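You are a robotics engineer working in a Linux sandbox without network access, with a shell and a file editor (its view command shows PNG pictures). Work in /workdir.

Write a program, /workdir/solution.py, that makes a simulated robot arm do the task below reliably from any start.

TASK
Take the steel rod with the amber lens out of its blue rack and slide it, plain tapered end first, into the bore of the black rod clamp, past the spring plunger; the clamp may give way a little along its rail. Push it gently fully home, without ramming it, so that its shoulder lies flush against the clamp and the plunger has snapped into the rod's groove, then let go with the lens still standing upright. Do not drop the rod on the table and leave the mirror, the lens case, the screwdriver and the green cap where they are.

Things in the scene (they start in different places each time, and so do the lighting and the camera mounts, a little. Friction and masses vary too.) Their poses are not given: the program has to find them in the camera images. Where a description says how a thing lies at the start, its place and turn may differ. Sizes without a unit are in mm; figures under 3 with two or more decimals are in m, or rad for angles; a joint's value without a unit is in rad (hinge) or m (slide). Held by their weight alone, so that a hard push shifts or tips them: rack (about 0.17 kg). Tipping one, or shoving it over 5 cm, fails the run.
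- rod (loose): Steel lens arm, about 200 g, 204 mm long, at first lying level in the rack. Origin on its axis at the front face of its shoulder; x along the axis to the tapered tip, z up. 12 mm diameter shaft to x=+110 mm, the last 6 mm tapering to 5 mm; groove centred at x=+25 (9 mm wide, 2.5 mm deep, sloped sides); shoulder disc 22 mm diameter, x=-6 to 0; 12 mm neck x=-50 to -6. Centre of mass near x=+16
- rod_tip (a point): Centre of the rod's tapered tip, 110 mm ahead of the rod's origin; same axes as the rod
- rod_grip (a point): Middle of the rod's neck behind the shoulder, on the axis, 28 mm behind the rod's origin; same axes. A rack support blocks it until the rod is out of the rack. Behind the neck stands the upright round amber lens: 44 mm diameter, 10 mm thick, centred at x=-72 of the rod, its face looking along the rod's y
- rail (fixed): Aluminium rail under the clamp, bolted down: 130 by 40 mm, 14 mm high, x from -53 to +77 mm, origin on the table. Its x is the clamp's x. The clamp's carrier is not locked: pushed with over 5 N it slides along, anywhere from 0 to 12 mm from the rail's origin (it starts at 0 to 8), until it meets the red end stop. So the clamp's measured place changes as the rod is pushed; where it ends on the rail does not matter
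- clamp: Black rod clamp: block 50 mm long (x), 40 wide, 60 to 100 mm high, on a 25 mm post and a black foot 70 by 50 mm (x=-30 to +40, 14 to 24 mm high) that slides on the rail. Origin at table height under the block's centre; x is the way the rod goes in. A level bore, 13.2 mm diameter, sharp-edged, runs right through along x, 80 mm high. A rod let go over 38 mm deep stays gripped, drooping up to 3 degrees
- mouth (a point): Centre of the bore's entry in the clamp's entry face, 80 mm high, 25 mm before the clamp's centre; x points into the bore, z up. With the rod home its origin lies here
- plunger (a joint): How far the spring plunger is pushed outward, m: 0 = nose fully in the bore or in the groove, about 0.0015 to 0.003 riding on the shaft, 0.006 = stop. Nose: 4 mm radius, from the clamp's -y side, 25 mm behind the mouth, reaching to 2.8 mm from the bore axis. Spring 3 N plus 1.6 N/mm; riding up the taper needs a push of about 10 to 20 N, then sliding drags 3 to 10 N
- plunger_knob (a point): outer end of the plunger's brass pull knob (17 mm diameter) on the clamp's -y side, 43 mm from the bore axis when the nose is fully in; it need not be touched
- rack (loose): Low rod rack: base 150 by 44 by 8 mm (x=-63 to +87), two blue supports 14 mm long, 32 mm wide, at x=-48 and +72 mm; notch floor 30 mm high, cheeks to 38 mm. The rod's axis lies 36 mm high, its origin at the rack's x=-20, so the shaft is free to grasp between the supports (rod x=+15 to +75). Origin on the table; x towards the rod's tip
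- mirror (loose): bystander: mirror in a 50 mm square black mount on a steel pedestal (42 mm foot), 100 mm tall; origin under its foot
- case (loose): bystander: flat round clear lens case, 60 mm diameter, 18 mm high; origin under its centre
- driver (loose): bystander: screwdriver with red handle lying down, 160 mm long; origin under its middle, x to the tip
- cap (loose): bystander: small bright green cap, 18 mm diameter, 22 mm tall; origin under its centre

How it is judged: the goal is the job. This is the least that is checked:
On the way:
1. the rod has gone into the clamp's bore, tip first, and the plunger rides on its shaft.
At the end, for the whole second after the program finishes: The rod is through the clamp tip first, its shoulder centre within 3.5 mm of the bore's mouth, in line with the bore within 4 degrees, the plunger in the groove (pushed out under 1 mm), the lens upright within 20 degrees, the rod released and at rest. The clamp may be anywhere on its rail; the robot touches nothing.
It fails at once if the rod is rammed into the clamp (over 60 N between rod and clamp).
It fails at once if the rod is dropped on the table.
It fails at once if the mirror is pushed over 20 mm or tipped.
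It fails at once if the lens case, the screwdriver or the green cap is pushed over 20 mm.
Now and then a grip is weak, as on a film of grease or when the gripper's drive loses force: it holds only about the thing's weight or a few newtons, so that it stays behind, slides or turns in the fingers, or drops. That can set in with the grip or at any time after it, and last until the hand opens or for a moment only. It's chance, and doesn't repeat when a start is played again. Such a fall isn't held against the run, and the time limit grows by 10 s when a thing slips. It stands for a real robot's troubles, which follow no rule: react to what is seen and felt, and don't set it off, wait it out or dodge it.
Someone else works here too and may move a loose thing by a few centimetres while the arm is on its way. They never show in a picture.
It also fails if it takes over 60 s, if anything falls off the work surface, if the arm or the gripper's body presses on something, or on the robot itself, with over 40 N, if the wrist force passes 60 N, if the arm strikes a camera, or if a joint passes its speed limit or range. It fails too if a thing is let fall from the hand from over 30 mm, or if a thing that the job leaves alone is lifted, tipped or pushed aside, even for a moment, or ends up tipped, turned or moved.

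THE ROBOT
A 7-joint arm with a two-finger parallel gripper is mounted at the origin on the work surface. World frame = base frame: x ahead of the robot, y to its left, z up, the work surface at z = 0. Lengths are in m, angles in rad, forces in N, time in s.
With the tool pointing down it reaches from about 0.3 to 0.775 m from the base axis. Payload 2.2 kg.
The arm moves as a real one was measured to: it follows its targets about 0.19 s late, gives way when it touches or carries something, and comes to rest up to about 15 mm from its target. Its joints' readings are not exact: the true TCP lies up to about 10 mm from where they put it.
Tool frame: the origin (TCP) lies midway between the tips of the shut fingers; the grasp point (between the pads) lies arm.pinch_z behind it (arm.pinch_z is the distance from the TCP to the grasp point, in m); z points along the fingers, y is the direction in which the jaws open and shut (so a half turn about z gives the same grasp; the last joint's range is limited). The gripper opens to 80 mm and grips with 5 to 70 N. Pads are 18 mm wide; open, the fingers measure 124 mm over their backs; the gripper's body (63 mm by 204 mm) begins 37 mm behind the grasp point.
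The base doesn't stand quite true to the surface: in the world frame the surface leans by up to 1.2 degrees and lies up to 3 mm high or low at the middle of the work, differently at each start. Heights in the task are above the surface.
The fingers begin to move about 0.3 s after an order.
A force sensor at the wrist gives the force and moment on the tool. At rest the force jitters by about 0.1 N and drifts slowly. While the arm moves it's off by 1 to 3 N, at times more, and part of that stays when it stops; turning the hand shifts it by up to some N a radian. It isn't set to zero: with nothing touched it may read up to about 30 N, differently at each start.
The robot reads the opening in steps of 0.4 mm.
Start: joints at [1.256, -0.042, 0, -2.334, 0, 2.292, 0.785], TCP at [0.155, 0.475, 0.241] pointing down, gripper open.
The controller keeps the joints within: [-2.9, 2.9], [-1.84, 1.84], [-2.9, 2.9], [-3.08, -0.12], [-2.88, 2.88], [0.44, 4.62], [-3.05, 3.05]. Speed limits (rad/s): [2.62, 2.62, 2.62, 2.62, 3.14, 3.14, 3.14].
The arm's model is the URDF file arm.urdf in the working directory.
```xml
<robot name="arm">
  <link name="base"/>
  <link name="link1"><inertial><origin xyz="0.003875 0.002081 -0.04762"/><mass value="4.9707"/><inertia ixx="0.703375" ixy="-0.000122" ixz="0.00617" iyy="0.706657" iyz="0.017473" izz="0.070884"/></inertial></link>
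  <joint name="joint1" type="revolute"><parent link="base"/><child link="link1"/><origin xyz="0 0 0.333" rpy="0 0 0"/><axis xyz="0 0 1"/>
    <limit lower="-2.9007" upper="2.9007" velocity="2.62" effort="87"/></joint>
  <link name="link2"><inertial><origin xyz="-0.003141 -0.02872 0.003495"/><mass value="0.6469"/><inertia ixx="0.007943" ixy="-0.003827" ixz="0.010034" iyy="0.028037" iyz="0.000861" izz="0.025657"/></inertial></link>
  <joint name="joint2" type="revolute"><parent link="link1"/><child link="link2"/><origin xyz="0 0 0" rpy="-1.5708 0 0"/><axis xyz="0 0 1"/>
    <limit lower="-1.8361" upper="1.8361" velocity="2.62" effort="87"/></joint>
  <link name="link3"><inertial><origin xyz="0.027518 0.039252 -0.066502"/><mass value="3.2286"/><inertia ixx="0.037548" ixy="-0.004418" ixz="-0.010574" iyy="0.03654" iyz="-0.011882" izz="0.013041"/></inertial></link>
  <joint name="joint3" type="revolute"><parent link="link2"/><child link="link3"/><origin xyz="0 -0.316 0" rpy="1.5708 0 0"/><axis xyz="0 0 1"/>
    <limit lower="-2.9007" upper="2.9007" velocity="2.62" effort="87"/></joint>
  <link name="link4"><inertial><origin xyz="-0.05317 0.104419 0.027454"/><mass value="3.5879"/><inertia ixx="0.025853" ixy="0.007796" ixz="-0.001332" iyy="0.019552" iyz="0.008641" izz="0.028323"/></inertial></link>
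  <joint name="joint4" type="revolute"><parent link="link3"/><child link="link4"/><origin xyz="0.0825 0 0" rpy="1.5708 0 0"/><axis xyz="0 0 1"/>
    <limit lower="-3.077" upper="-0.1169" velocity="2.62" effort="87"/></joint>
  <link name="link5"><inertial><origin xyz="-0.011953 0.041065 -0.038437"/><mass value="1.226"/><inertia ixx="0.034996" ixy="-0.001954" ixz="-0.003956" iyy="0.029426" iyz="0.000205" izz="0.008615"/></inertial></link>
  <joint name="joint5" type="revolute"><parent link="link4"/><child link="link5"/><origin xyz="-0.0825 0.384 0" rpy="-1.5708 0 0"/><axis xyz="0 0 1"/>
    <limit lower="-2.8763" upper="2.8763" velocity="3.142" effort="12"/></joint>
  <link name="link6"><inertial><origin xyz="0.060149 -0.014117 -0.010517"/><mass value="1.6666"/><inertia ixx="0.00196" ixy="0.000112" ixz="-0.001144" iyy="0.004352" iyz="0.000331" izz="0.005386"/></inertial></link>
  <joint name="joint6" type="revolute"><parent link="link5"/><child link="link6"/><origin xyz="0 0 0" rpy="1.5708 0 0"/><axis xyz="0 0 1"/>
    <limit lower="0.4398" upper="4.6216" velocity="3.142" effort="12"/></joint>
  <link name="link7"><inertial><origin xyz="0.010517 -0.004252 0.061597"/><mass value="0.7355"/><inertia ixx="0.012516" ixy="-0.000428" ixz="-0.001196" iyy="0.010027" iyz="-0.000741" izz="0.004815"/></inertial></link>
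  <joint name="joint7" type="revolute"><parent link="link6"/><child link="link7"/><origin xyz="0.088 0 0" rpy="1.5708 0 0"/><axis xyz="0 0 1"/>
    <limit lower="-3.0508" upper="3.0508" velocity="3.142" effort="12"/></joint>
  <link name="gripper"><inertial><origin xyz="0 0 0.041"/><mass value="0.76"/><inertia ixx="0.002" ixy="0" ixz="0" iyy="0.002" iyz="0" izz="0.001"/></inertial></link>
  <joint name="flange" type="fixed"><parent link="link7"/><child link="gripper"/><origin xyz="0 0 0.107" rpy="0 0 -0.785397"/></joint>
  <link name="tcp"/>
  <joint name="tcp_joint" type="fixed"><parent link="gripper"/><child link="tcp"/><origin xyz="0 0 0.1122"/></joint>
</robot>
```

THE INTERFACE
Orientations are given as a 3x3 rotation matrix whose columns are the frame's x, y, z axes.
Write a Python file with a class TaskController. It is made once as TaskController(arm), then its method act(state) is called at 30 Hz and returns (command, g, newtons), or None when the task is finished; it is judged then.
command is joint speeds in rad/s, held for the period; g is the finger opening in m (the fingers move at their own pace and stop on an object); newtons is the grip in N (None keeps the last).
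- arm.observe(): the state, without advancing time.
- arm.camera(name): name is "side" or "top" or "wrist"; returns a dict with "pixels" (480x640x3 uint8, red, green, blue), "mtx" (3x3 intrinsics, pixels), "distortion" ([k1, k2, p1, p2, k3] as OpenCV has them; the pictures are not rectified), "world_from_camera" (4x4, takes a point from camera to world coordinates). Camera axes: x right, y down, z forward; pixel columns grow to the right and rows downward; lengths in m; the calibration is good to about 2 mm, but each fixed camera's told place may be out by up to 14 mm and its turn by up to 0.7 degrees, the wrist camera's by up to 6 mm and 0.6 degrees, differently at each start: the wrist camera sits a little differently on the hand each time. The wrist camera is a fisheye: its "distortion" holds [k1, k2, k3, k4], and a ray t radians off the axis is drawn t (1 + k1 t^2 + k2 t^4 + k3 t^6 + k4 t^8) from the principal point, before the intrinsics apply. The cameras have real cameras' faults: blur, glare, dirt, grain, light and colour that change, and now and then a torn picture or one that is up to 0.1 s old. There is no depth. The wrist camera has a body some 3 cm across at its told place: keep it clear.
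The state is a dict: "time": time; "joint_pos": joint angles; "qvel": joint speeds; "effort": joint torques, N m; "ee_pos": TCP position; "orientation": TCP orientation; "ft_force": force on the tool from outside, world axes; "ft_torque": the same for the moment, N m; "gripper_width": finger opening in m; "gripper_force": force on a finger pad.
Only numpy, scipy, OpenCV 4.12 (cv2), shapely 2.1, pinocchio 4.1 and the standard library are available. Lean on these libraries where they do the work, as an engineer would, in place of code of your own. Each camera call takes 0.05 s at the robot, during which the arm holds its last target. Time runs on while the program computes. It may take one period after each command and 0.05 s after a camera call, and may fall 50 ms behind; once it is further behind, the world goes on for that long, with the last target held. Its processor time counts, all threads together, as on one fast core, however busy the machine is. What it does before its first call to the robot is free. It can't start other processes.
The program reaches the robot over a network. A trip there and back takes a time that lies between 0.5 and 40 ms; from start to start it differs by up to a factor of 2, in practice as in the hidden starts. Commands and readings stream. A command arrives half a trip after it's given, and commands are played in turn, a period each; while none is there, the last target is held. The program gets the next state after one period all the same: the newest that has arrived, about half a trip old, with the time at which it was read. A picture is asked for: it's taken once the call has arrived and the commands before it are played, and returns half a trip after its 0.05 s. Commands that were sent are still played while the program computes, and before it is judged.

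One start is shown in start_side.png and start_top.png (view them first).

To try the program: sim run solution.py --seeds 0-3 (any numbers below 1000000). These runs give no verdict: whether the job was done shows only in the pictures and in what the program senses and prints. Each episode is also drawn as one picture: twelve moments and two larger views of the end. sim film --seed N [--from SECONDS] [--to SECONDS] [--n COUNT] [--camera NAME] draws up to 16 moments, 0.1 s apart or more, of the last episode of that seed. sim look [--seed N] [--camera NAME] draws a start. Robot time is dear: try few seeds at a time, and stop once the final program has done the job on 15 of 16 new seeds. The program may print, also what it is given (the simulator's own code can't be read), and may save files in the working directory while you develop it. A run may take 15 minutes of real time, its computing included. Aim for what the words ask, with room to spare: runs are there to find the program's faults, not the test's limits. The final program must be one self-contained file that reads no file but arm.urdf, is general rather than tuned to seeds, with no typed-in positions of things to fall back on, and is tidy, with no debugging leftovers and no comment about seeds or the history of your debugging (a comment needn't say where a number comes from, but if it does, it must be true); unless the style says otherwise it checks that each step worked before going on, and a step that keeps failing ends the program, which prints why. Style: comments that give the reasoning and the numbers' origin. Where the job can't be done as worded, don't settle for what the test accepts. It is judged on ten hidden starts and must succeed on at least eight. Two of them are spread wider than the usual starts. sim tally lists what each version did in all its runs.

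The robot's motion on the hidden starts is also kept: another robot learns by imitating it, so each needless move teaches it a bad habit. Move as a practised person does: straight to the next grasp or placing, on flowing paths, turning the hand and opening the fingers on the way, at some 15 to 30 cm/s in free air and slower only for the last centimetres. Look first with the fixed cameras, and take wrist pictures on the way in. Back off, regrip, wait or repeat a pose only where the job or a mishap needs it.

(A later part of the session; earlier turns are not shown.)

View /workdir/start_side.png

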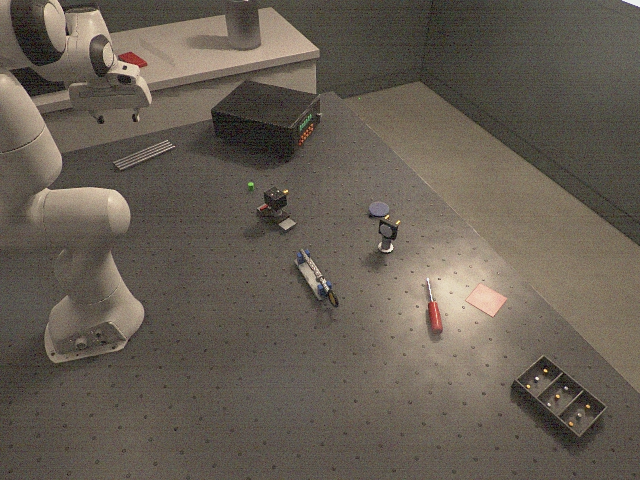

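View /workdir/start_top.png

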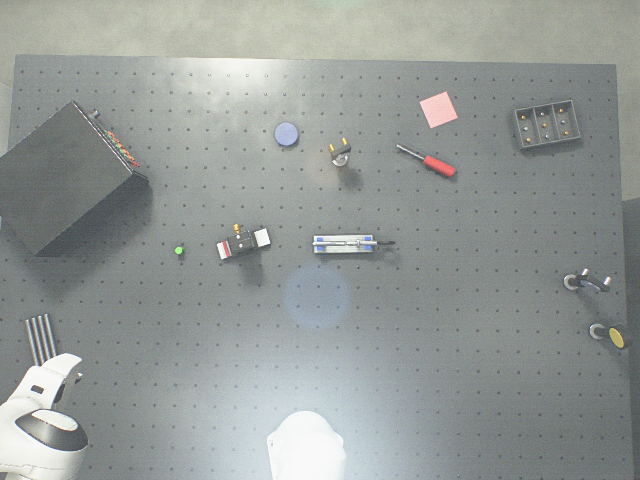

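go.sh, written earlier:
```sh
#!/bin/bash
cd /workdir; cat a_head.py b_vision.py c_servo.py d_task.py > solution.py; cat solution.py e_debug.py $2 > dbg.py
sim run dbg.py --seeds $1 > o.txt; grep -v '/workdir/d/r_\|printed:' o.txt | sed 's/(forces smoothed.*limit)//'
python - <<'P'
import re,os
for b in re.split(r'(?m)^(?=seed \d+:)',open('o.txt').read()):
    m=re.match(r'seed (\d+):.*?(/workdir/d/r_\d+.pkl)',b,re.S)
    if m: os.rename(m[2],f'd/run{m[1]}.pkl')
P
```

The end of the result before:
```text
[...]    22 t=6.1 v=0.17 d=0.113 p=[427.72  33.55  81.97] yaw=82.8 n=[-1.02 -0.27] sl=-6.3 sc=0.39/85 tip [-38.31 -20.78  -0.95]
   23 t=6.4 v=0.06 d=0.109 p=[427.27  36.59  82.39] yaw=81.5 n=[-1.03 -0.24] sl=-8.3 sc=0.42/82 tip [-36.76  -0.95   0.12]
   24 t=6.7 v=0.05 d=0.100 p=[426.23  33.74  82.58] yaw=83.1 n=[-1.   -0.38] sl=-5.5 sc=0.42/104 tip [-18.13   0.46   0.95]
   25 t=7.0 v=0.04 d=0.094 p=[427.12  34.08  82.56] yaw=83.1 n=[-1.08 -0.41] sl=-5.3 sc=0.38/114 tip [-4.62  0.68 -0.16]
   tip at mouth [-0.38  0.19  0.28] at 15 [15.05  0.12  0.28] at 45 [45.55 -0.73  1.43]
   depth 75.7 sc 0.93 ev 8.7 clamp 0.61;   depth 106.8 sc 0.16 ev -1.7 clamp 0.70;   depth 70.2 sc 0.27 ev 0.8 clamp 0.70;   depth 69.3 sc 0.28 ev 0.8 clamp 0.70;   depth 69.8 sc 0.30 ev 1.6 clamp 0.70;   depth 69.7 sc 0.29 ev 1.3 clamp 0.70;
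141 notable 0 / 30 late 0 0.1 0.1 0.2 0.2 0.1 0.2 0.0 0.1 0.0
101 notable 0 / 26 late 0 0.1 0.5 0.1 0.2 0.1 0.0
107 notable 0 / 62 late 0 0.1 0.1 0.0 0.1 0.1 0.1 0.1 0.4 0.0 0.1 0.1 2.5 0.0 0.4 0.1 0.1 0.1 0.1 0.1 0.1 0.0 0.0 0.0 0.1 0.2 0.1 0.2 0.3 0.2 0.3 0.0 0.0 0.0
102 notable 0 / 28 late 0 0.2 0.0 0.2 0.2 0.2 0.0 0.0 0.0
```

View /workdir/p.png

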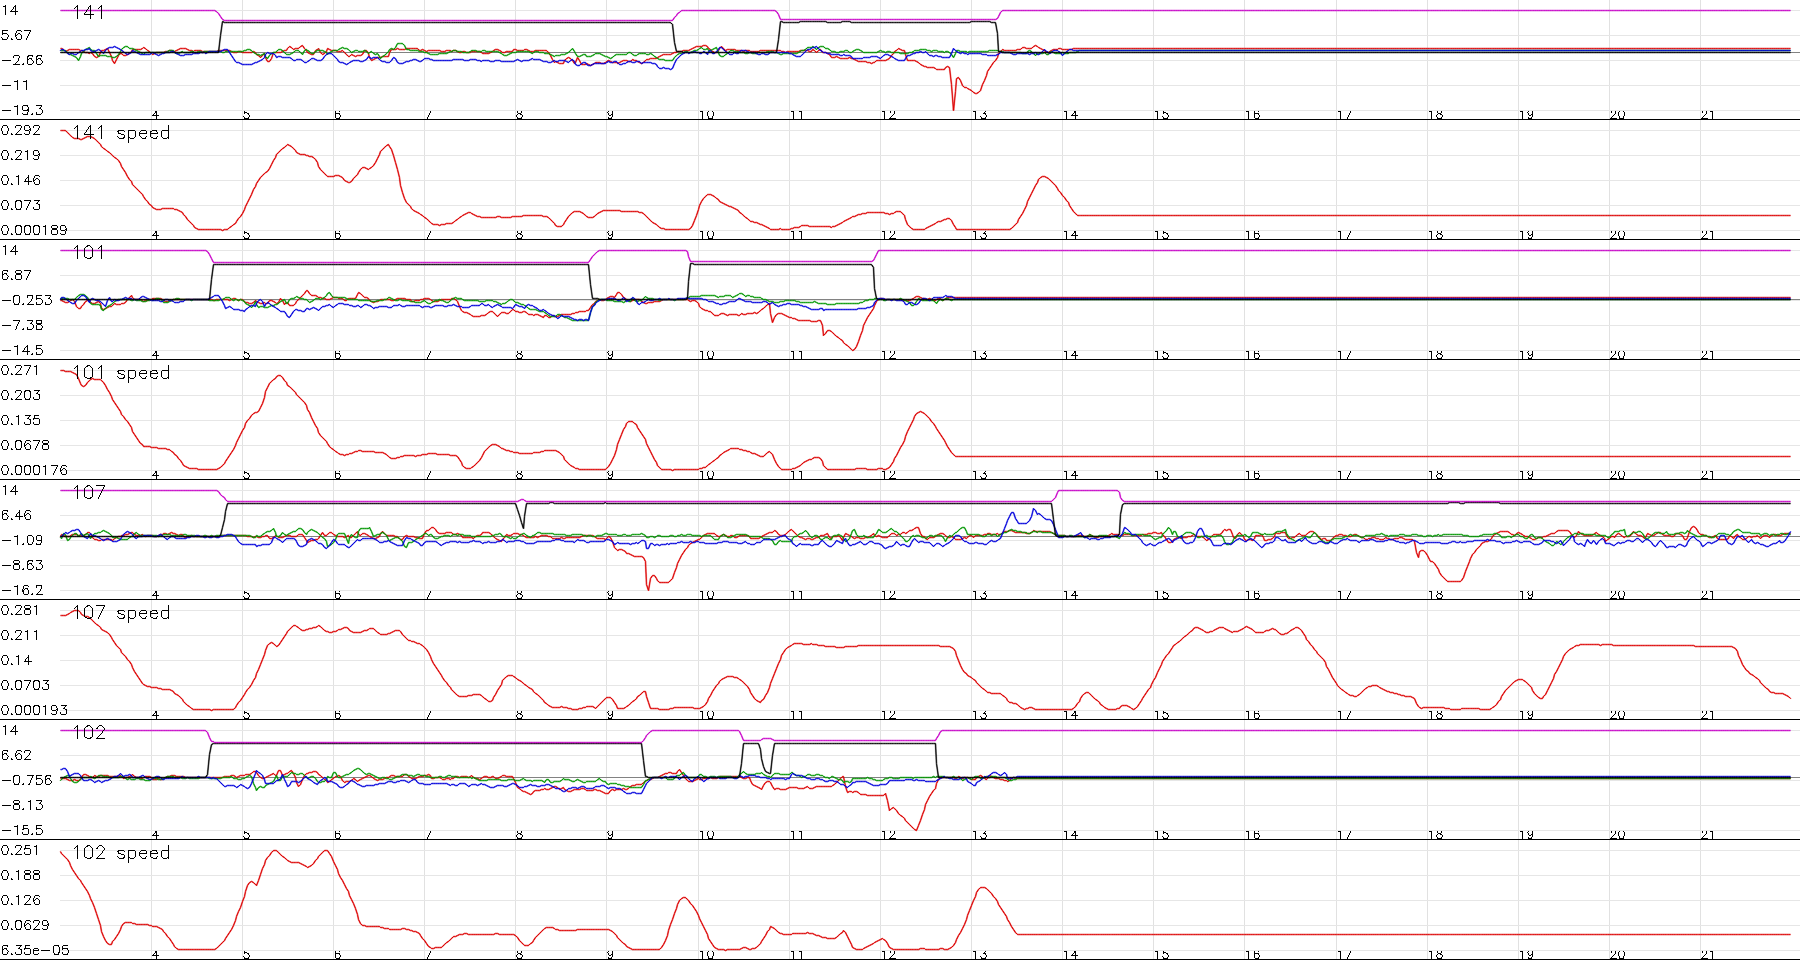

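```bash
cd /workdir && cat d_task.py && cat go.sh e_debug.py
```

```bash
cd /workdir && cat a_head.py c_servo.py
```

```bash
cd /workdir && cat b_vision.py
```

```text
# ---------------------------------------------------------------- what is where

TIP = 110 * MM  # places along the rod
SHAFT_GRIP = 17 * MM  # by the centre of mass, so that the rod has no reason to turn in the fingers
NECK_GRIP = -26 * MM  # leaves 11 mm between the pads and the shoulder, 15 between them and the lens
TRUSTED = 0.38  # least score of an edge fit that is believed
TOOL_DOWN = np.diag([1.0, -1, -1])  # tool x along the rod: the camera is on that side, and so sees tip and bore


def rod_in_bore(depth):
    """The pose, from the mouth, of a rod let go with its tip `depth` deep. It droops until the bore's play is
    used up: 8 degrees at the plunger (tried), 3 at 38 mm (given), 1.4 with 1.2 mm of play over the whole bore,
    and not at all once its centre of mass is inside."""
    droop = np.interp(depth / MM, (20, 24, 31, 38, 56, 90, 94), (10, 8, 4.6, 3, 1.8, 1.4, 0)) * DEG
    return frame(-0.6 * MM * Z, turn(-droop * Y)) @ frame((depth - TIP) * X)


class Scene:
    """Where things are, in the coordinates of the arm's own readings. Methods named see_* digest a picture."""

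    def __init__(self):
        self.table, self.table_seen = frame(), False
        self.rack = self.clamp = self.mirror = None
        self.rack_range = self.clamp_range = np.inf  # from how near the wrist camera has measured them
        self.clamp_tries = 0  # sharp pictures in a row that gave no fix of the clamp
        self.mount_errors = []  # measurements of the wrist camera's offset from its told place
        # The rod is in the rack unless one of these three says otherwise.
        self.holding = None  # its pose in the tool frame
        self.depth = None  # of its tip in the bore, once let go there
        self.fallen = None  # its pose where it fell
        self.tilt = 0.0  # of the lens about the rod; all rod poses leave it out
        self.held_view = None  # the last picture of the held rod
        self.weakened = 0  # for how many more pictures a felt loss of grip force may show as slip
        self.slipped = 0.0  # how far the rod has been seen to move in the fingers

    @property
    def mount_error(self):
        return np.median(self.mount_errors, axis=0) if self.mount_errors else np.zeros(3)

    @property
    def rod(self):
        """Where the rod lies while it is not held."""
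        if self.depth is not None:
            return self.clamp.pose @ rod_in_bore(self.depth)
        return self.rack.pose @ frame(self.rack.slide * X) if self.fallen is None else self.fallen

    def survey(self, arm):
        """Rough places from the top camera; the side camera stands in where glare or dirt spoils that view."""
        self.clamp = self.rack = self.mirror = Fix(frame())

        def better(old, new, shape, slide):  # edges give a better heading than colours
            if new.score <= old.score:
                return old
            fitted = finish(fit_edges(view, shape, Fix(new.pose, slide), (2, 2, 0, 0, 0, 3, 2), (25, 0, 0)))
            return Fix(fitted.pose, slide, new.score)

        for camera in ("top", "top", "side", "top"):
            shot = arm.camera(camera)
            view = View(shot, shot["world_from_camera"])
            # The clamp starts 0 to 8 mm along its rail.
            self.clamp = better(self.clamp, finish(find_spots(view, CLAMP_SPOTS)), clamp_shape, -4 * MM)
            rack = finish(find_spots(view, RACK_SPOTS))
            if rack.pose[:3, 0] @ self.clamp.pose[:3, 0] < 0:
                # Only the dark lens tells the rack's ends apart, and a shadow can mimic it. Unless the
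                # picture is clear, take the reading that needs the smaller turn on the way to the bore.
                reverse = finish(find_spots(view, RACK_SPOTS, rack.pose @ frame(64 * MM * X, turn(np.pi * Z)), 0.01, 4 * DEG))
                rack = reverse if reverse.score > rack.score - 0.09 else rack
            self.rack = better(self.rack, rack, rack_shape, 0.0)
            self.mirror = max(self.mirror, finish(find_spots(view, MIRROR_SPOTS)), key=lambda fix: fix.score)
            if min(self.clamp.score, self.rack.score, self.mirror.score) > 0.6:
                return
        for name, fix in (("rack", self.rack), ("clamp", self.clamp)):
            if fix.score < 0.35:
                raise Failure(f"the fixed cameras don't show the {name}")

    def standing(self, pose, height):
        """That pose, set upright with its origin `height` above the table."""
        local = inverse(self.table) @ pose
        return self.table @ frame((*local[:2, 3], height), turn(heading(local) * Z))

    def see_fingers(self, view):
        """Where the fingertips appear tells how far the camera sits from its told place."""
        tool, gap, _ = view.hand
        fix = yield from fit_edges(View(view.shot, view.pose, (tool, 1.0, None)), finger_shape, Fix(tool, gap),
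                                   (3, 3, 3, 0, 0, 0, 0))
        if fix.score > TRUSTED:
            before = self.mount_error
            self.mount_errors.append(before - (inverse(tool) @ fix.pose)[:3, 3])
            view.pose = frame(tool[:3, :3] @ (self.mount_error - before)) @ view.pose

    def see_table(self, view):
        """Tie the picture to the table. The joints' reading errors change from place to place, so the table
        seems to shift, and all on it is shifted along. But a picture may be 0.1 s old: the faster the hand
        moves, the more of the shift is put down to that, and goes into the picture's own pose."""
        table = yield from find_table(view, self.table)
        if table is None:
            return False
        if not self.table_seen:
            self.table, self.table_seen = table, True
        below = frame(view.pose[:3, 3] * (1, 1, 0))
        shift = inverse(below) @ table @ inverse(self.table) @ below
        calm = 1 / (1 + (view.speed / 0.1) ** 2)
        shift = below @ frame(capped((0.55 + 0.3 * calm) * shift[:3, 3], (6 + 12 * calm) * MM),
                              turn((0.1 + 0.6 * calm) * pin.log3(shift[:3, :3]))) @ inverse(below)
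        self.table = shift @ self.table
        for fix in (self.rack, self.clamp, self.mirror):
            fix.pose = shift @ fix.pose
        if self.fallen is not None:
            self.fallen = shift @ self.fallen
        view.pose = self.table @ inverse(table) @ view.pose
        return True

    def measure(self, view, levelled, known, model, shape, slide_spread, search):
        """Fit a standing thing where it was last known; failing that, where `search(guess)` puts it."""
        height, tilt = (0.2, 0.05) if levelled else (2.5, 0.2)
        spread = 3, 3, height, tilt, tilt, 1.5, slide_spread
        guess = Fix(self.standing(known.pose, model[0] * MM) if levelled else known.pose, known.slide)
        fix = yield from fit_edges(view, shape, guess, spread, (25, 0, 0))
        if fix.score < 0.45:
            rough = yield from search(guess)
            if rough:
                other = yield from fit_edges(view, shape, Fix(rough.pose, known.slide), spread, (25, 0, 0))
                if fix.score < TRUSTED or other.evidence > fix.evidence:
                    other.by_colour = rough.score > 0.55
                    return other
        return fix

    def see_clamp(self, view, levelled):
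        """In passing the clamp is blurred and is known by its colours; from close by only its front shows."""
        distance = np.linalg.norm(self.clamp.pose[:3, 3] - view.pose[:3, 3])

        def search(guess):
            if distance > 0.16:
                fix = yield from find_spots(view, CLAMP_SPOTS, guess.pose, 0.05, 0)
                return fix if fix.score > 0.3 else None
            return (yield from sweep_edges(view, clamp_shape, guess, 0.024, 3 * DEG))

        if distance < 0.32 and view.sees(apply(self.clamp.pose, np.array([(0, 15, 0), (0, -15, 0), (0, 0, 20)]) * MM)).any():
            fix = yield from self.measure(view, levelled, self.clamp, CLAMP_SPOTS, clamp_shape, 2.5, search)
            # In a dark picture few of the black clamp's edges show. Each try from close by lowers the bar
            # a little; the push is force-limited, so a wrong fit costs only a new attempt.
            bar = max(0.36 - 0.02 * self.clamp_tries, 0.24)
            self.clamp_tries += view.speed < 0.02
            if fix.score > bar and fix.extent > 60:
                self.clamp, self.clamp_range, self.clamp_tries = fix, distance, 0
            elif fix.by_colour and self.clamp_range == np.inf:
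                self.clamp.pose[:3, 3] = fix.pose[:3, 3]

    def see_way_to_rack(self, view):
        if len(self.mount_errors) < 5 and view.hand[1] > 0.078:
            yield from self.see_fingers(view)
        levelled = yield from self.see_table(view)
        distance = np.linalg.norm(self.rack.pose[:3, 3] - view.pose[:3, 3])
        if distance < 0.36 and view.sees(apply(self.rack.pose, 60 * MM * X[None])).all():
            def search(guess):  # wide, as someone may have moved the rack
                fix = yield from find_spots(view, RACK_SPOTS, guess.pose, 0.09, 32 * DEG)
                return fix if fix.score > 0.3 else None

            fix = yield from self.measure(view, levelled, self.rack, RACK_SPOTS, rack_shape, 1, search)
            if fix.score > TRUSTED or fix.by_colour:
                self.rack, self.rack_range = fix, distance
            if np.linalg.norm(self.mirror.pose[:3, 3] - self.rack.pose[:3, 3]) < 0.22 and distance > 0.18:
                fix = yield from find_spots(view, MIRROR_SPOTS, self.standing(self.mirror.pose, 75 * MM), 0.07, 32 * DEG)
                if fix.score > 0.7:
                    self.mirror = fix
        else:
            yield from self.see_clamp(view, levelled)

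    def see_way_to_clamp(self, view):
        if self.held_view:
            # Close to the clamp the taper mirrors it and darkens, which would pass for a move.
            near = np.linalg.norm(apply(view.hand[0] @ self.holding, TIP * X) - self.clamp.pose[:3, 3]) < 0.04
            move, shift = rod_shift(self.held_view, view, use_taper=not near)
            if shift is None:  # no mark is where it was; once may be a torn picture
                self.slipped += 2 * MM
            elif self.weakened or shift > 2.5:  # highlights wander a pixel or two without any slip
                self.holding = self.holding @ move
                marks = np.array([SHAFT_GRIP * X, TIP * X])
                self.slipped += np.linalg.norm(apply(move, marks) - marks, axis=1).max()
        self.held_view, self.weakened = view, max(self.weakened - 1, 0)
        yield
        levelled = yield from self.see_table(view)
        yield from self.see_clamp(view, levelled)
        # The outline gives the rod's place sideways. Its height is better known from where it was picked up.
        tool, gap, _ = view.hand
        fix = yield from fit_edges(View(view.shot, view.told, (tool, gap, None)), steel_shape, Fix(tool @ self.holding),
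                                   (0.1, 0.3, 0, 0, 0, 0.2, 0), (17, 0, 0))
        if fix.score > TRUSTED:
            self.holding = inverse(tool) @ fix.pose

    def see_rod_in_bore(self, view):
        """How far the clamp has slid and how deep the rod is in it. Returns whether the rod was made out."""
        yield from self.see_table(view)
        slid = [Fix(self.clamp.pose @ frame(d * X), self.clamp.slide - d) for d in np.arange(0, 12.5) * MM]
        fix = yield from fit_best(view, clamp_shape, slid, (1.5, 2, 0.5, 0.05, 0.05, 0.7, 1.5), keep=1)
        if fix.score > TRUSTED:
            self.clamp = fix

        def at(depth):
            return Fix(self.clamp.pose @ rod_in_bore(depth), TIP - depth)

        spread = 1.5, 0.7, 0.5, 0, 0.3, 0.7, 0
        fix = yield from fit_edges(view, bored_shape, at(self.depth), spread)
        if fix.score < 0.45 or fix.evidence < 3 or self.weakened:
            other = yield from fit_best(view, bored_shape, [at(d) for d in np.arange(15.5, 111, 1.5) * MM], spread)
            if other.evidence > max(fix.evidence + 1.5, 4.5):  # the rail's end and its stop can mimic a tip
                fix = other
        if fix.score < 0.35 or fix.evidence < 2:
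            return False
        self.depth = min((inverse(self.clamp.pose) @ fix.pose @ frame(TIP * X))[0, 3], TIP)
        return True

    def see_tilt(self, view):
        """The lens is dark on a dark table, so the tilt believed so far yields only to a clearly better fit."""
        def at(tilt):
            return Fix(self.rod @ frame(rotation=turn(tilt * X)))

        spread = 1, 1, 1, 5, 0, 0.5, 0
        fix = yield from fit_edges(view, lens_shape, at(self.tilt), spread)
        other = yield from fit_best(view, lens_shape, [at(t) for t in np.arange(-85, 90, 10) * DEG], spread, keep=2)
        if other.score > TRUSTED and other.evidence > fix.evidence + 4:
            fix = other
        if fix.score > TRUSTED:
            self.tilt = (pin.log3((inverse(self.rod) @ fix.pose)[:3, :3])[0] + np.pi / 2) % np.pi - np.pi / 2

    def see_result(self, view):
        seen = yield from self.see_rod_in_bore(view)
        yield from self.see_tilt(view)
        return seen

    def see_rod_in_rack(self, view):
        """Has the lost rod dropped back into its notches? An empty front notch shows its blue floor."""
        self.rack.slide = 0.0
        yield from self.see_way_to_rack(view)
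        notch = apply(self.rack.pose, np.array([(x, 0, 0) for x in (88, 92, 96)]) * MM)
        if not view.sees(notch).all() or lookup(view.colours["blue"], view.project(notch)[None]).mean() > 0.4:
            return False
        guesses = [Fix(self.resting(self.rack.pose @ frame(d * X), self.tilt)) for d in np.arange(-14, 80, 2) * MM]
        fix = yield from fit_best(view, marks_shape, guesses, (1.5, 0.6, 0.3, 0, 0, 0.4, 0), keep=8)
        if fix.score < 0.32:
            return False
        slide = (inverse(self.rack.pose) @ fix.pose)[0, 3]
        # Over 14 mm forward, the lens has ridden up on the rear support.
        self.fallen, self.rack.slide = (None, slide) if slide < 14 * MM else (fix.pose, 0.0)
        return True

    def ground(self, points):
        """Height of what lies beneath each point: table, rack, or the clamp's rail and foot."""
        rack = [(-43, 107, -22, 22, 8)] + [(x, x + 14, *rest) for x in (-35, 85)
                                            for rest in ((-16, 16, 30), (8, 16, 38), (-16, -8, 38))]
        height = np.zeros(points.shape[:-1])
        for fix, blocks in ((self.rack, rack), (self.clamp, [(-32, 98, -20, 20, 14), (-5, 65, -25, 25, 24)])):
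            x, y, _ = np.moveaxis(apply(inverse(fix.pose), points) / MM, -1, 0)
            for x0, x1, y0, y1, top in blocks:
                height = np.maximum(height, top * MM * ((x > x0) & (x < x1) & (y > y0) & (y < y1)))
        return height

    def resting(self, pose, tilt):
        """How a rod with that place, heading and lens tilt lies: with its centre of mass as low as it will go."""
        flat = self.standing(pose, 0.0)
< truncated lines 261-570 >
...ene.hand_clearance(tool) - 3 * MM, 0), -along))
        room, along = max(options)
        if room < -6 * MM:
            raise Failure("the rod has fallen where the hand can't reach it")
        return -along

    def pick(self):
        """Grip the shaft, in the rack or where the rod fell."""
        scene = self.scene
        racked = scene.fallen is None
        along = SHAFT_GRIP if racked else self.fallen_grasp()
        self.roll = self.free_roll(scene.rod, along) if racked else 0.0
        zero = np.median(self.forces, axis=0)

        def goal():
            if racked and self.pose[2, 3] - scene.rod[2, 3] > 0.06:
                self.roll = self.free_roll(scene.rod, along)
            return self.grasp_pose(scene.rod, along, self.roll)

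        def may_go(left):
            nonlocal zero
            if left > 0.07:
                zero = np.median(self.forces, axis=0)
            elif self.pressing(zero, 9):
                raise Setback("the hand came down on something")
            if left < 0.2:  # the order to shut goes out early, as the fingers need 0.3 s to start
                opening = 26 * MM if not racked else self.CLEAR_GAP if abs(self.roll) > DEG else 46 * MM
                arriving = np.linalg.norm(goal()[:3, 3] - self.pose[:3, 3]) < opening / 6
                self.gap = min(self.gap, 0.0 if arriving else opening)
            return left > 0.05 or not racked or scene.rack_range < 0.27

        self.watch(scene.see_way_to_rack if racked else scene.see_table)
        yield from self.travel(self.way_down(goal()), goal, creep=(0.025, 0.06), may_go=may_go)
        yield from self.close()
        scene.holding = inverse(self.tool) @ scene.rod @ frame(rotation=turn(self.roll * X))
        scene.held_view, scene.slipped = None, 0.0

    def way_to_bore(self, end):
        """The lowest and shortest curve on which rod and hand keep clear of mirror and clamp."""
        scene, start, axis = self.scene, self.pose[:3, 3], self.scene.clamp.pose[:3, 0]
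        paths, room = [], []
        for rise, run_up in ((0, 0.045), (0, 0.08), (0, 0.12), (0.07, 0.07), (0.1, 0.1)):
            top = start + (end[2, 3] + rise - start[2]) * Z
            via = [(start + top) / 2, top - 8 * MM * Z, top + 10 * MM * Z, end[:3, 3] - run_up * axis + rise * Z,
                   end[:3, 3] - 0.7 * run_up * axis, end[:3, 3] - 0.02 * axis]
            paths.append(Path(self.pose, end, via, (0.02, 0.025)))
            poses = [paths[-1].at(d) for d in np.linspace(0.03, paths[-1].length - 0.02, 35)]
            room.append(min(min(scene.clearance(p @ scene.holding, (-94, -7, -22), (110, 7, 22)),
                                scene.hand_clearance(p) + 8 * MM) for p in poses))
            if room[-1] > 15 * MM:
                break
        return paths[int(np.argmax(room))]

    def carry(self):
        """Lift the rod and bring its tip before the mouth, arriving at the speed of the push that follows."""
        scene = self.scene
        self.turn_to(self.free_roll(scene.clamp.pose, -0.12, self.roll, 0.06))
        scene.clamp_range = max(scene.clamp_range, 0.2)  # it has to be seen afresh from close by

        def goal():
            return scene.clamp.pose @ frame(-(TIP + self.RUN_IN) * X, turn(self.roll * X)) @ inverse(scene.holding)

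        def may_go(left):
            self.check_held()
            # A grip that stays weak won't get the rod past the plunger. At the very start a new one costs little.
            if self.time - self.firm_time > (0.0 if path.length - left < 0.02 else 0.3):
                raise Setback("the grip is weak")
            if scene.slipped > 5 * MM:
                raise Setback("the rod has shifted in the fingers")
            if self.pressing(zero, 13):
                raise Setback("the rod has run into something")
            return left > 12 * MM or scene.clamp_range < 0.14

        path, zero = self.way_to_bore(goal()), np.median(self.forces, axis=0)
        self.load = self.ROD_WEIGHT * Z
        self.watch(scene.see_way_to_clamp)
        yield from self.travel(path, goal, speed=0.22, creep=(0.026, 0.04), end_speed=0.04, may_go=may_go)
        self.watch(None)

    def insert(self):
        """Push the rod in until 7 mm are left between fingers and clamp (76 mm deep with the usual grip), and
        let go. Returns whether the tip is seen behind the clamp."""
        scene = self.scene
        depth = TIP - inverse(scene.holding)[0, 3] - 17 * MM

        def limit(gone):  # nothing should resist before the plunger, 25 mm in; passing that may take 20 N
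            return 10 if gone < self.RUN_IN + 18 * MM else 30

        def too_weak(gone):  # a weak grip would leave the rod stuck at the plunger, too shallow to let go
            return gone < self.RUN_IN + 22 * MM and self.time - self.firm_time > 0.15

        gone, _ = yield from self.push(self.pose, self.RUN_IN + depth, lambda gone: 0.04 if gone < 0.04 else 0.055, limit, too_weak)
        tip = apply(inverse(scene.clamp.pose) @ self.tool @ scene.holding, TIP * X)
        # The clamp holds the rod from 38 mm deep, and may have slid 12.
        if tip[0] < min(52 * MM, depth - 6 * MM) or np.hypot(*tip[1:]) > 12 * MM:
            yield from self.ease_off()
            out = frame(-(gone + 0.025) * scene.clamp.pose[:3, 0]) @ self.pose
            yield from self.travel(Path(self.pose, out), speed=0.08)
            raise Setback("the rod did not go into the bore")
        scene.depth = tip[0] + 3 * MM  # the hand goes that much further as it comes to rest
        return (yield from self.let_go(scene.see_rod_in_bore))

    def neck_pose(self):
        return self.grasp_pose(self.scene.rod, NECK_GRIP, self.roll)

    def find_neck(self):
        """No tip showed behind the clamp: look for the shoulder from where the neck should be. If that doesn't
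        show either, the rod has slid in the fingers and stopped 24 to 50 mm deep. Depth and droop then cancel
        in the picture, but the grip meant for 30 mm meets the neck over that whole range."""
        yield from self.travel(Path(self.pose, self.neck_pose()), speed=0.2)
        yield from self.wait(0.3)
        if not self.look(self.scene.see_rod_in_bore):
            self.scene.depth = 30 * MM

    def seat(self):
        """Take the rod by its neck, turn the lens upright if it is not, and push the rod home."""
        scene = self.scene
        for grips_left in reversed(range(4)):  # one grip turns the lens by 50 degrees at most
            askew = abs(scene.tilt) > 6 * DEG
            self.roll = self.free_roll(scene.rod, NECK_GRIP, self.roll if not askew else scene.tilt)
            end = self.neck_pose()

            def may_go(left):
                self.gap = 0.0 if left < 4 * MM else self.gap
                return True

            yield from self.travel(Path(self.pose, end), speed=0.15, may_go=may_go)
            yield from self.close()
            self.load = self.ROD_WEIGHT / 2 * Z  # the clamp carries the rest
            level = scene.clamp.pose @ frame((scene.depth - TIP) * X)
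            if askew:
                self.turn_to(self.free_roll(level, NECK_GRIP, self.roll - scene.tilt))
            start = self.grasp_pose(level, NECK_GRIP, self.roll)
            if askew or scene.depth < 50 * MM:  # more than can be put right while pushing
                self.pushing = level[:3, 0], 5.0
                yield from self.travel(Path(self.pose, start), speed=0.04)
            if abs(scene.tilt) <= 6 * DEG or not grips_left:
                break
            yield from self.let_go()

        # Beyond home the hand may go on by 12 mm as the clamp slides to its end stop, and by 11 if the
        # fingers slide up to the shoulder. A shallow rod has the plunger still to pass.
        home = TIP - scene.depth
        gone, stopped = yield from self.push(start, home + 30 * MM, lambda gone: 0.045 if gone < home - 14 * MM else 0.025,
                                             lambda gone: 30 if gone < home - 50 * MM else self.seating_force)
        scene.depth = min(scene.depth + gone, TIP)
        yield from self.let_go()
        yield from self.travel(Path(self.pose, self.pose @ frame(-0.07 * Z)), speed=0.2)
        yield from self.wait(0.15)
        scene.weakened = 0
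        seen = self.look(scene.see_result)
        if scene.depth < TIP - 2.5 * MM or not (seen or stopped):
            self.seating_force = 25.0
            raise Setback("the rod is not fully home")
        if abs(scene.tilt) > 14 * DEG:
            raise Setback("the lens is not upright")
        print(f"The rod is home ({'seen' if seen else 'only felt'}): shoulder {(TIP - scene.depth) / MM:.1f} mm "
              f"from the clamp, lens {abs(scene.tilt) / DEG:.0f} degrees from upright.")

    def put_back(self):
        """Lay the rod down for a new grip: where it was if it has hardly left, otherwise in the rack."""
        scene = self.scene
        if np.linalg.norm((self.tool @ scene.holding - scene.rod)[:2, 3]) > 0.01:
            scene.fallen, scene.rack.slide = None, 0.0
        along = inverse(scene.holding)[0, 3]
        self.turn_to(self.free_roll(scene.rod, along))
        end = self.grasp_pose(scene.rod, along, self.roll)
        rise = min(3 * np.linalg.norm((end - self.pose)[:2, 3]), max(0.055, (self.pose - end)[2, 3]))
        via = [end[:3, 3] + share * rise * Z for share in (1, 0.7, 0.4)]

        def may_go(left):
            self.check_held()
            return True

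        yield from self.travel(Path(self.pose, end, via, (0.02, 0.04)), speed=0.18, creep=(0.015, 0.04), may_go=may_go)
        yield from self.wait(0.15)
        yield from self.let_go()
        yield from self.wait(0.5, lambda: self.state["gripper_width"] > 0.02)

    def find_rod(self):
        """Look for the lost rod: first in the rack from where the hand is, then from higher up."""
        scene = self.scene
        scene.holding = scene.depth = None
        self.gap, self.load = 0.05, np.zeros(3)
        yield from self.wait(1, lambda: self.state["gripper_width"] > 0.03)
        if self.look(scene.see_rod_in_rack):
            return
        for height in (0.14, 0.19):
            yield from self.travel(Path(self.pose, frame((height - self.pose[2, 3]) * Z) @ self.pose), speed=0.2)
            yield from self.wait(0.25)
            if self.look(scene.see_rod_in_rack) or self.look(scene.see_fallen_rod):
                return
        raise Failure("the rod is lost and the wrist camera can't find it")

    def recover(self):
        """Get back to an open hand and a rod whose place is known."""
        scene = self.scene
        self.watch(None)
        if self.pushing:
            yield from self.ease_off()
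        width = self.state["gripper_width"]
        if scene.depth is not None:
            seen = yield from self.let_go(scene.see_rod_in_bore)
            if not seen and 14 * MM < width < 24 * MM:  # the fingers met the shoulder
                scene.depth = max(scene.depth - 15 * MM, 18 * MM)
            if seen or width > 8 * MM or scene.depth > 38 * MM:
                return
        if scene.holding is not None:
            try:
                self.check_held()
                return (yield from self.put_back())
            except Setback as why:
                print(f"At {self.time:.1f} s {why}.")
        yield from self.find_rod()

    def run(self):
        scene = self.scene
        scene.survey(self.arm)
        finish(scene.see_way_to_rack(self.wrist_view()))
        self.state = self.arm.observe()
        self.pose, self.clock = self.tool, self.time - DT
        self.forces.append(self.state["ft_force"])
        self.servo.rest_at(self.state["joint_pos"])
        for tries_left in reversed(range(7)):
            try:
                if scene.depth is None:
                    yield from self.pick()
                    yield from self.carry()
                    if not (yield from self.insert()):
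                        yield from self.find_neck()
                yield from self.seat()
                return
            except Setback as why:
                if not tries_left:
                    raise Failure(f"too many setbacks, the last being that {why}") from why
                print(f"At {self.time:.1f} s {why}.")
            yield from self.recover()
#!/bin/bash
cd /workdir; cat a_head.py b_vision.py c_servo.py d_task.py > solution.py; cat solution.py e_debug.py $2 > dbg.py
sim run dbg.py --seeds $1 > o.txt; grep -v '/workdir/d/r_\|printed:' o.txt | sed 's/(forces smoothed.*limit)//'
python - <<'P'
import re,os
for b in re.split(r'(?m)^(?=seed \d+:)',open('o.txt').read()):
    m=re.match(r'seed (\d+):.*?(/workdir/d/r_\d+.pkl)',b,re.S)
    if m: os.rename(m[2],f'd/run{m[1]}.pkl')
P


import pickle,traceback,os
LOG=dict(ticks=[],fits=[],shots=[],tables=[],fixed=[]);NOW=[0]
def _idx(v): return next((i for i,s in enumerate(LOG['shots']) if s['shot'] is v.shot),-1)
_fit=fit_edges
def fit_edges(view,shape,guess,spread,pivot=(0,0,0)):
    f=yield from _fit(view,shape,guess,spread,pivot)
    LOG['fits'].append(dict(t=NOW[0],i=_idx(view),pose=view.pose,hand=view.hand,shape=shape.__name__,guess=dict(guess.__dict__),fix=dict(f.__dict__),spread=spread,pivot=pivot));return f
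_tab=find_table
def find_table(view,guess):
    f=yield from _tab(view,guess);LOG['tables'].append(dict(i=_idx(view),guess=guess,table=f));return f
_rs=rod_shift
def rod_shift(a,b,use_taper):
    r=_rs(a,b,use_taper);LOG.setdefault('shifts',[]).append((NOW[0],*r));return r
_TC=TaskController
class _Arm:
    def __init__(s,a): s.a=a;s.pinch_z=a.pinch_z;s.observe=a.observe
    def camera(s,n):
        c=s.a.camera(n)
        if n!='wrist': LOG['fixed'].append(c)
        return c
class TaskController(_TC):
    def __init__(s,arm): super().__init__(_Arm(arm));s.ph=None
    def wrist_view(s):
        v=super().wrist_view();LOG['shots'].append(dict(scene={k:(dict(x.__dict__) if isinstance(x,Fix) else x) for k,x in s.scene.__dict__.items() if k!='held_view'},t=s.time,shot=v.shot,pose=v.pose,hand=v.hand,speed=v.speed,st=s.state));return v
    def act(s,st):
        NOW[0]=st['time']
        try: r=super().act(st)
        except Exception: print(traceback.format_exc());r=None
        g=s.job;n=[]
        while g is not None and hasattr(g,'gi_code'): n.append(g.gi_code.co_name);g=g.gi_yieldfrom
        ph='/'.join(x for x in n[1:] if x not in('tick','wait'))
        p2='/'.join(ph.split('/')[:1+ph.startswith('recover')])
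        if p2!=s.ph: s.ph=p2;print(f'{st["time"]:.1f}:{p2}',end=' ')
        if r is not None: LOG['ticks'].append(dict(st,pose=s.pose,err=s.servo.error,u=r[0],gap=s.gap,clamp=s.scene.clamp.pose,ph=ph,holding=s.scene.holding))
        if r is None or st['time']>58:
            for x in LOG['shots'][:-60]: x['shot']['pixels']=LOG['shots'][0]['shot']['pixels']
            fn=f'/workdir/d/r_{abs(hash(LOG["fixed"][0]["world_from_camera"].tobytes()))}.pkl';pickle.dump(LOG,open(fn,'wb'));print('\n'+fn);r=None
        return r
```

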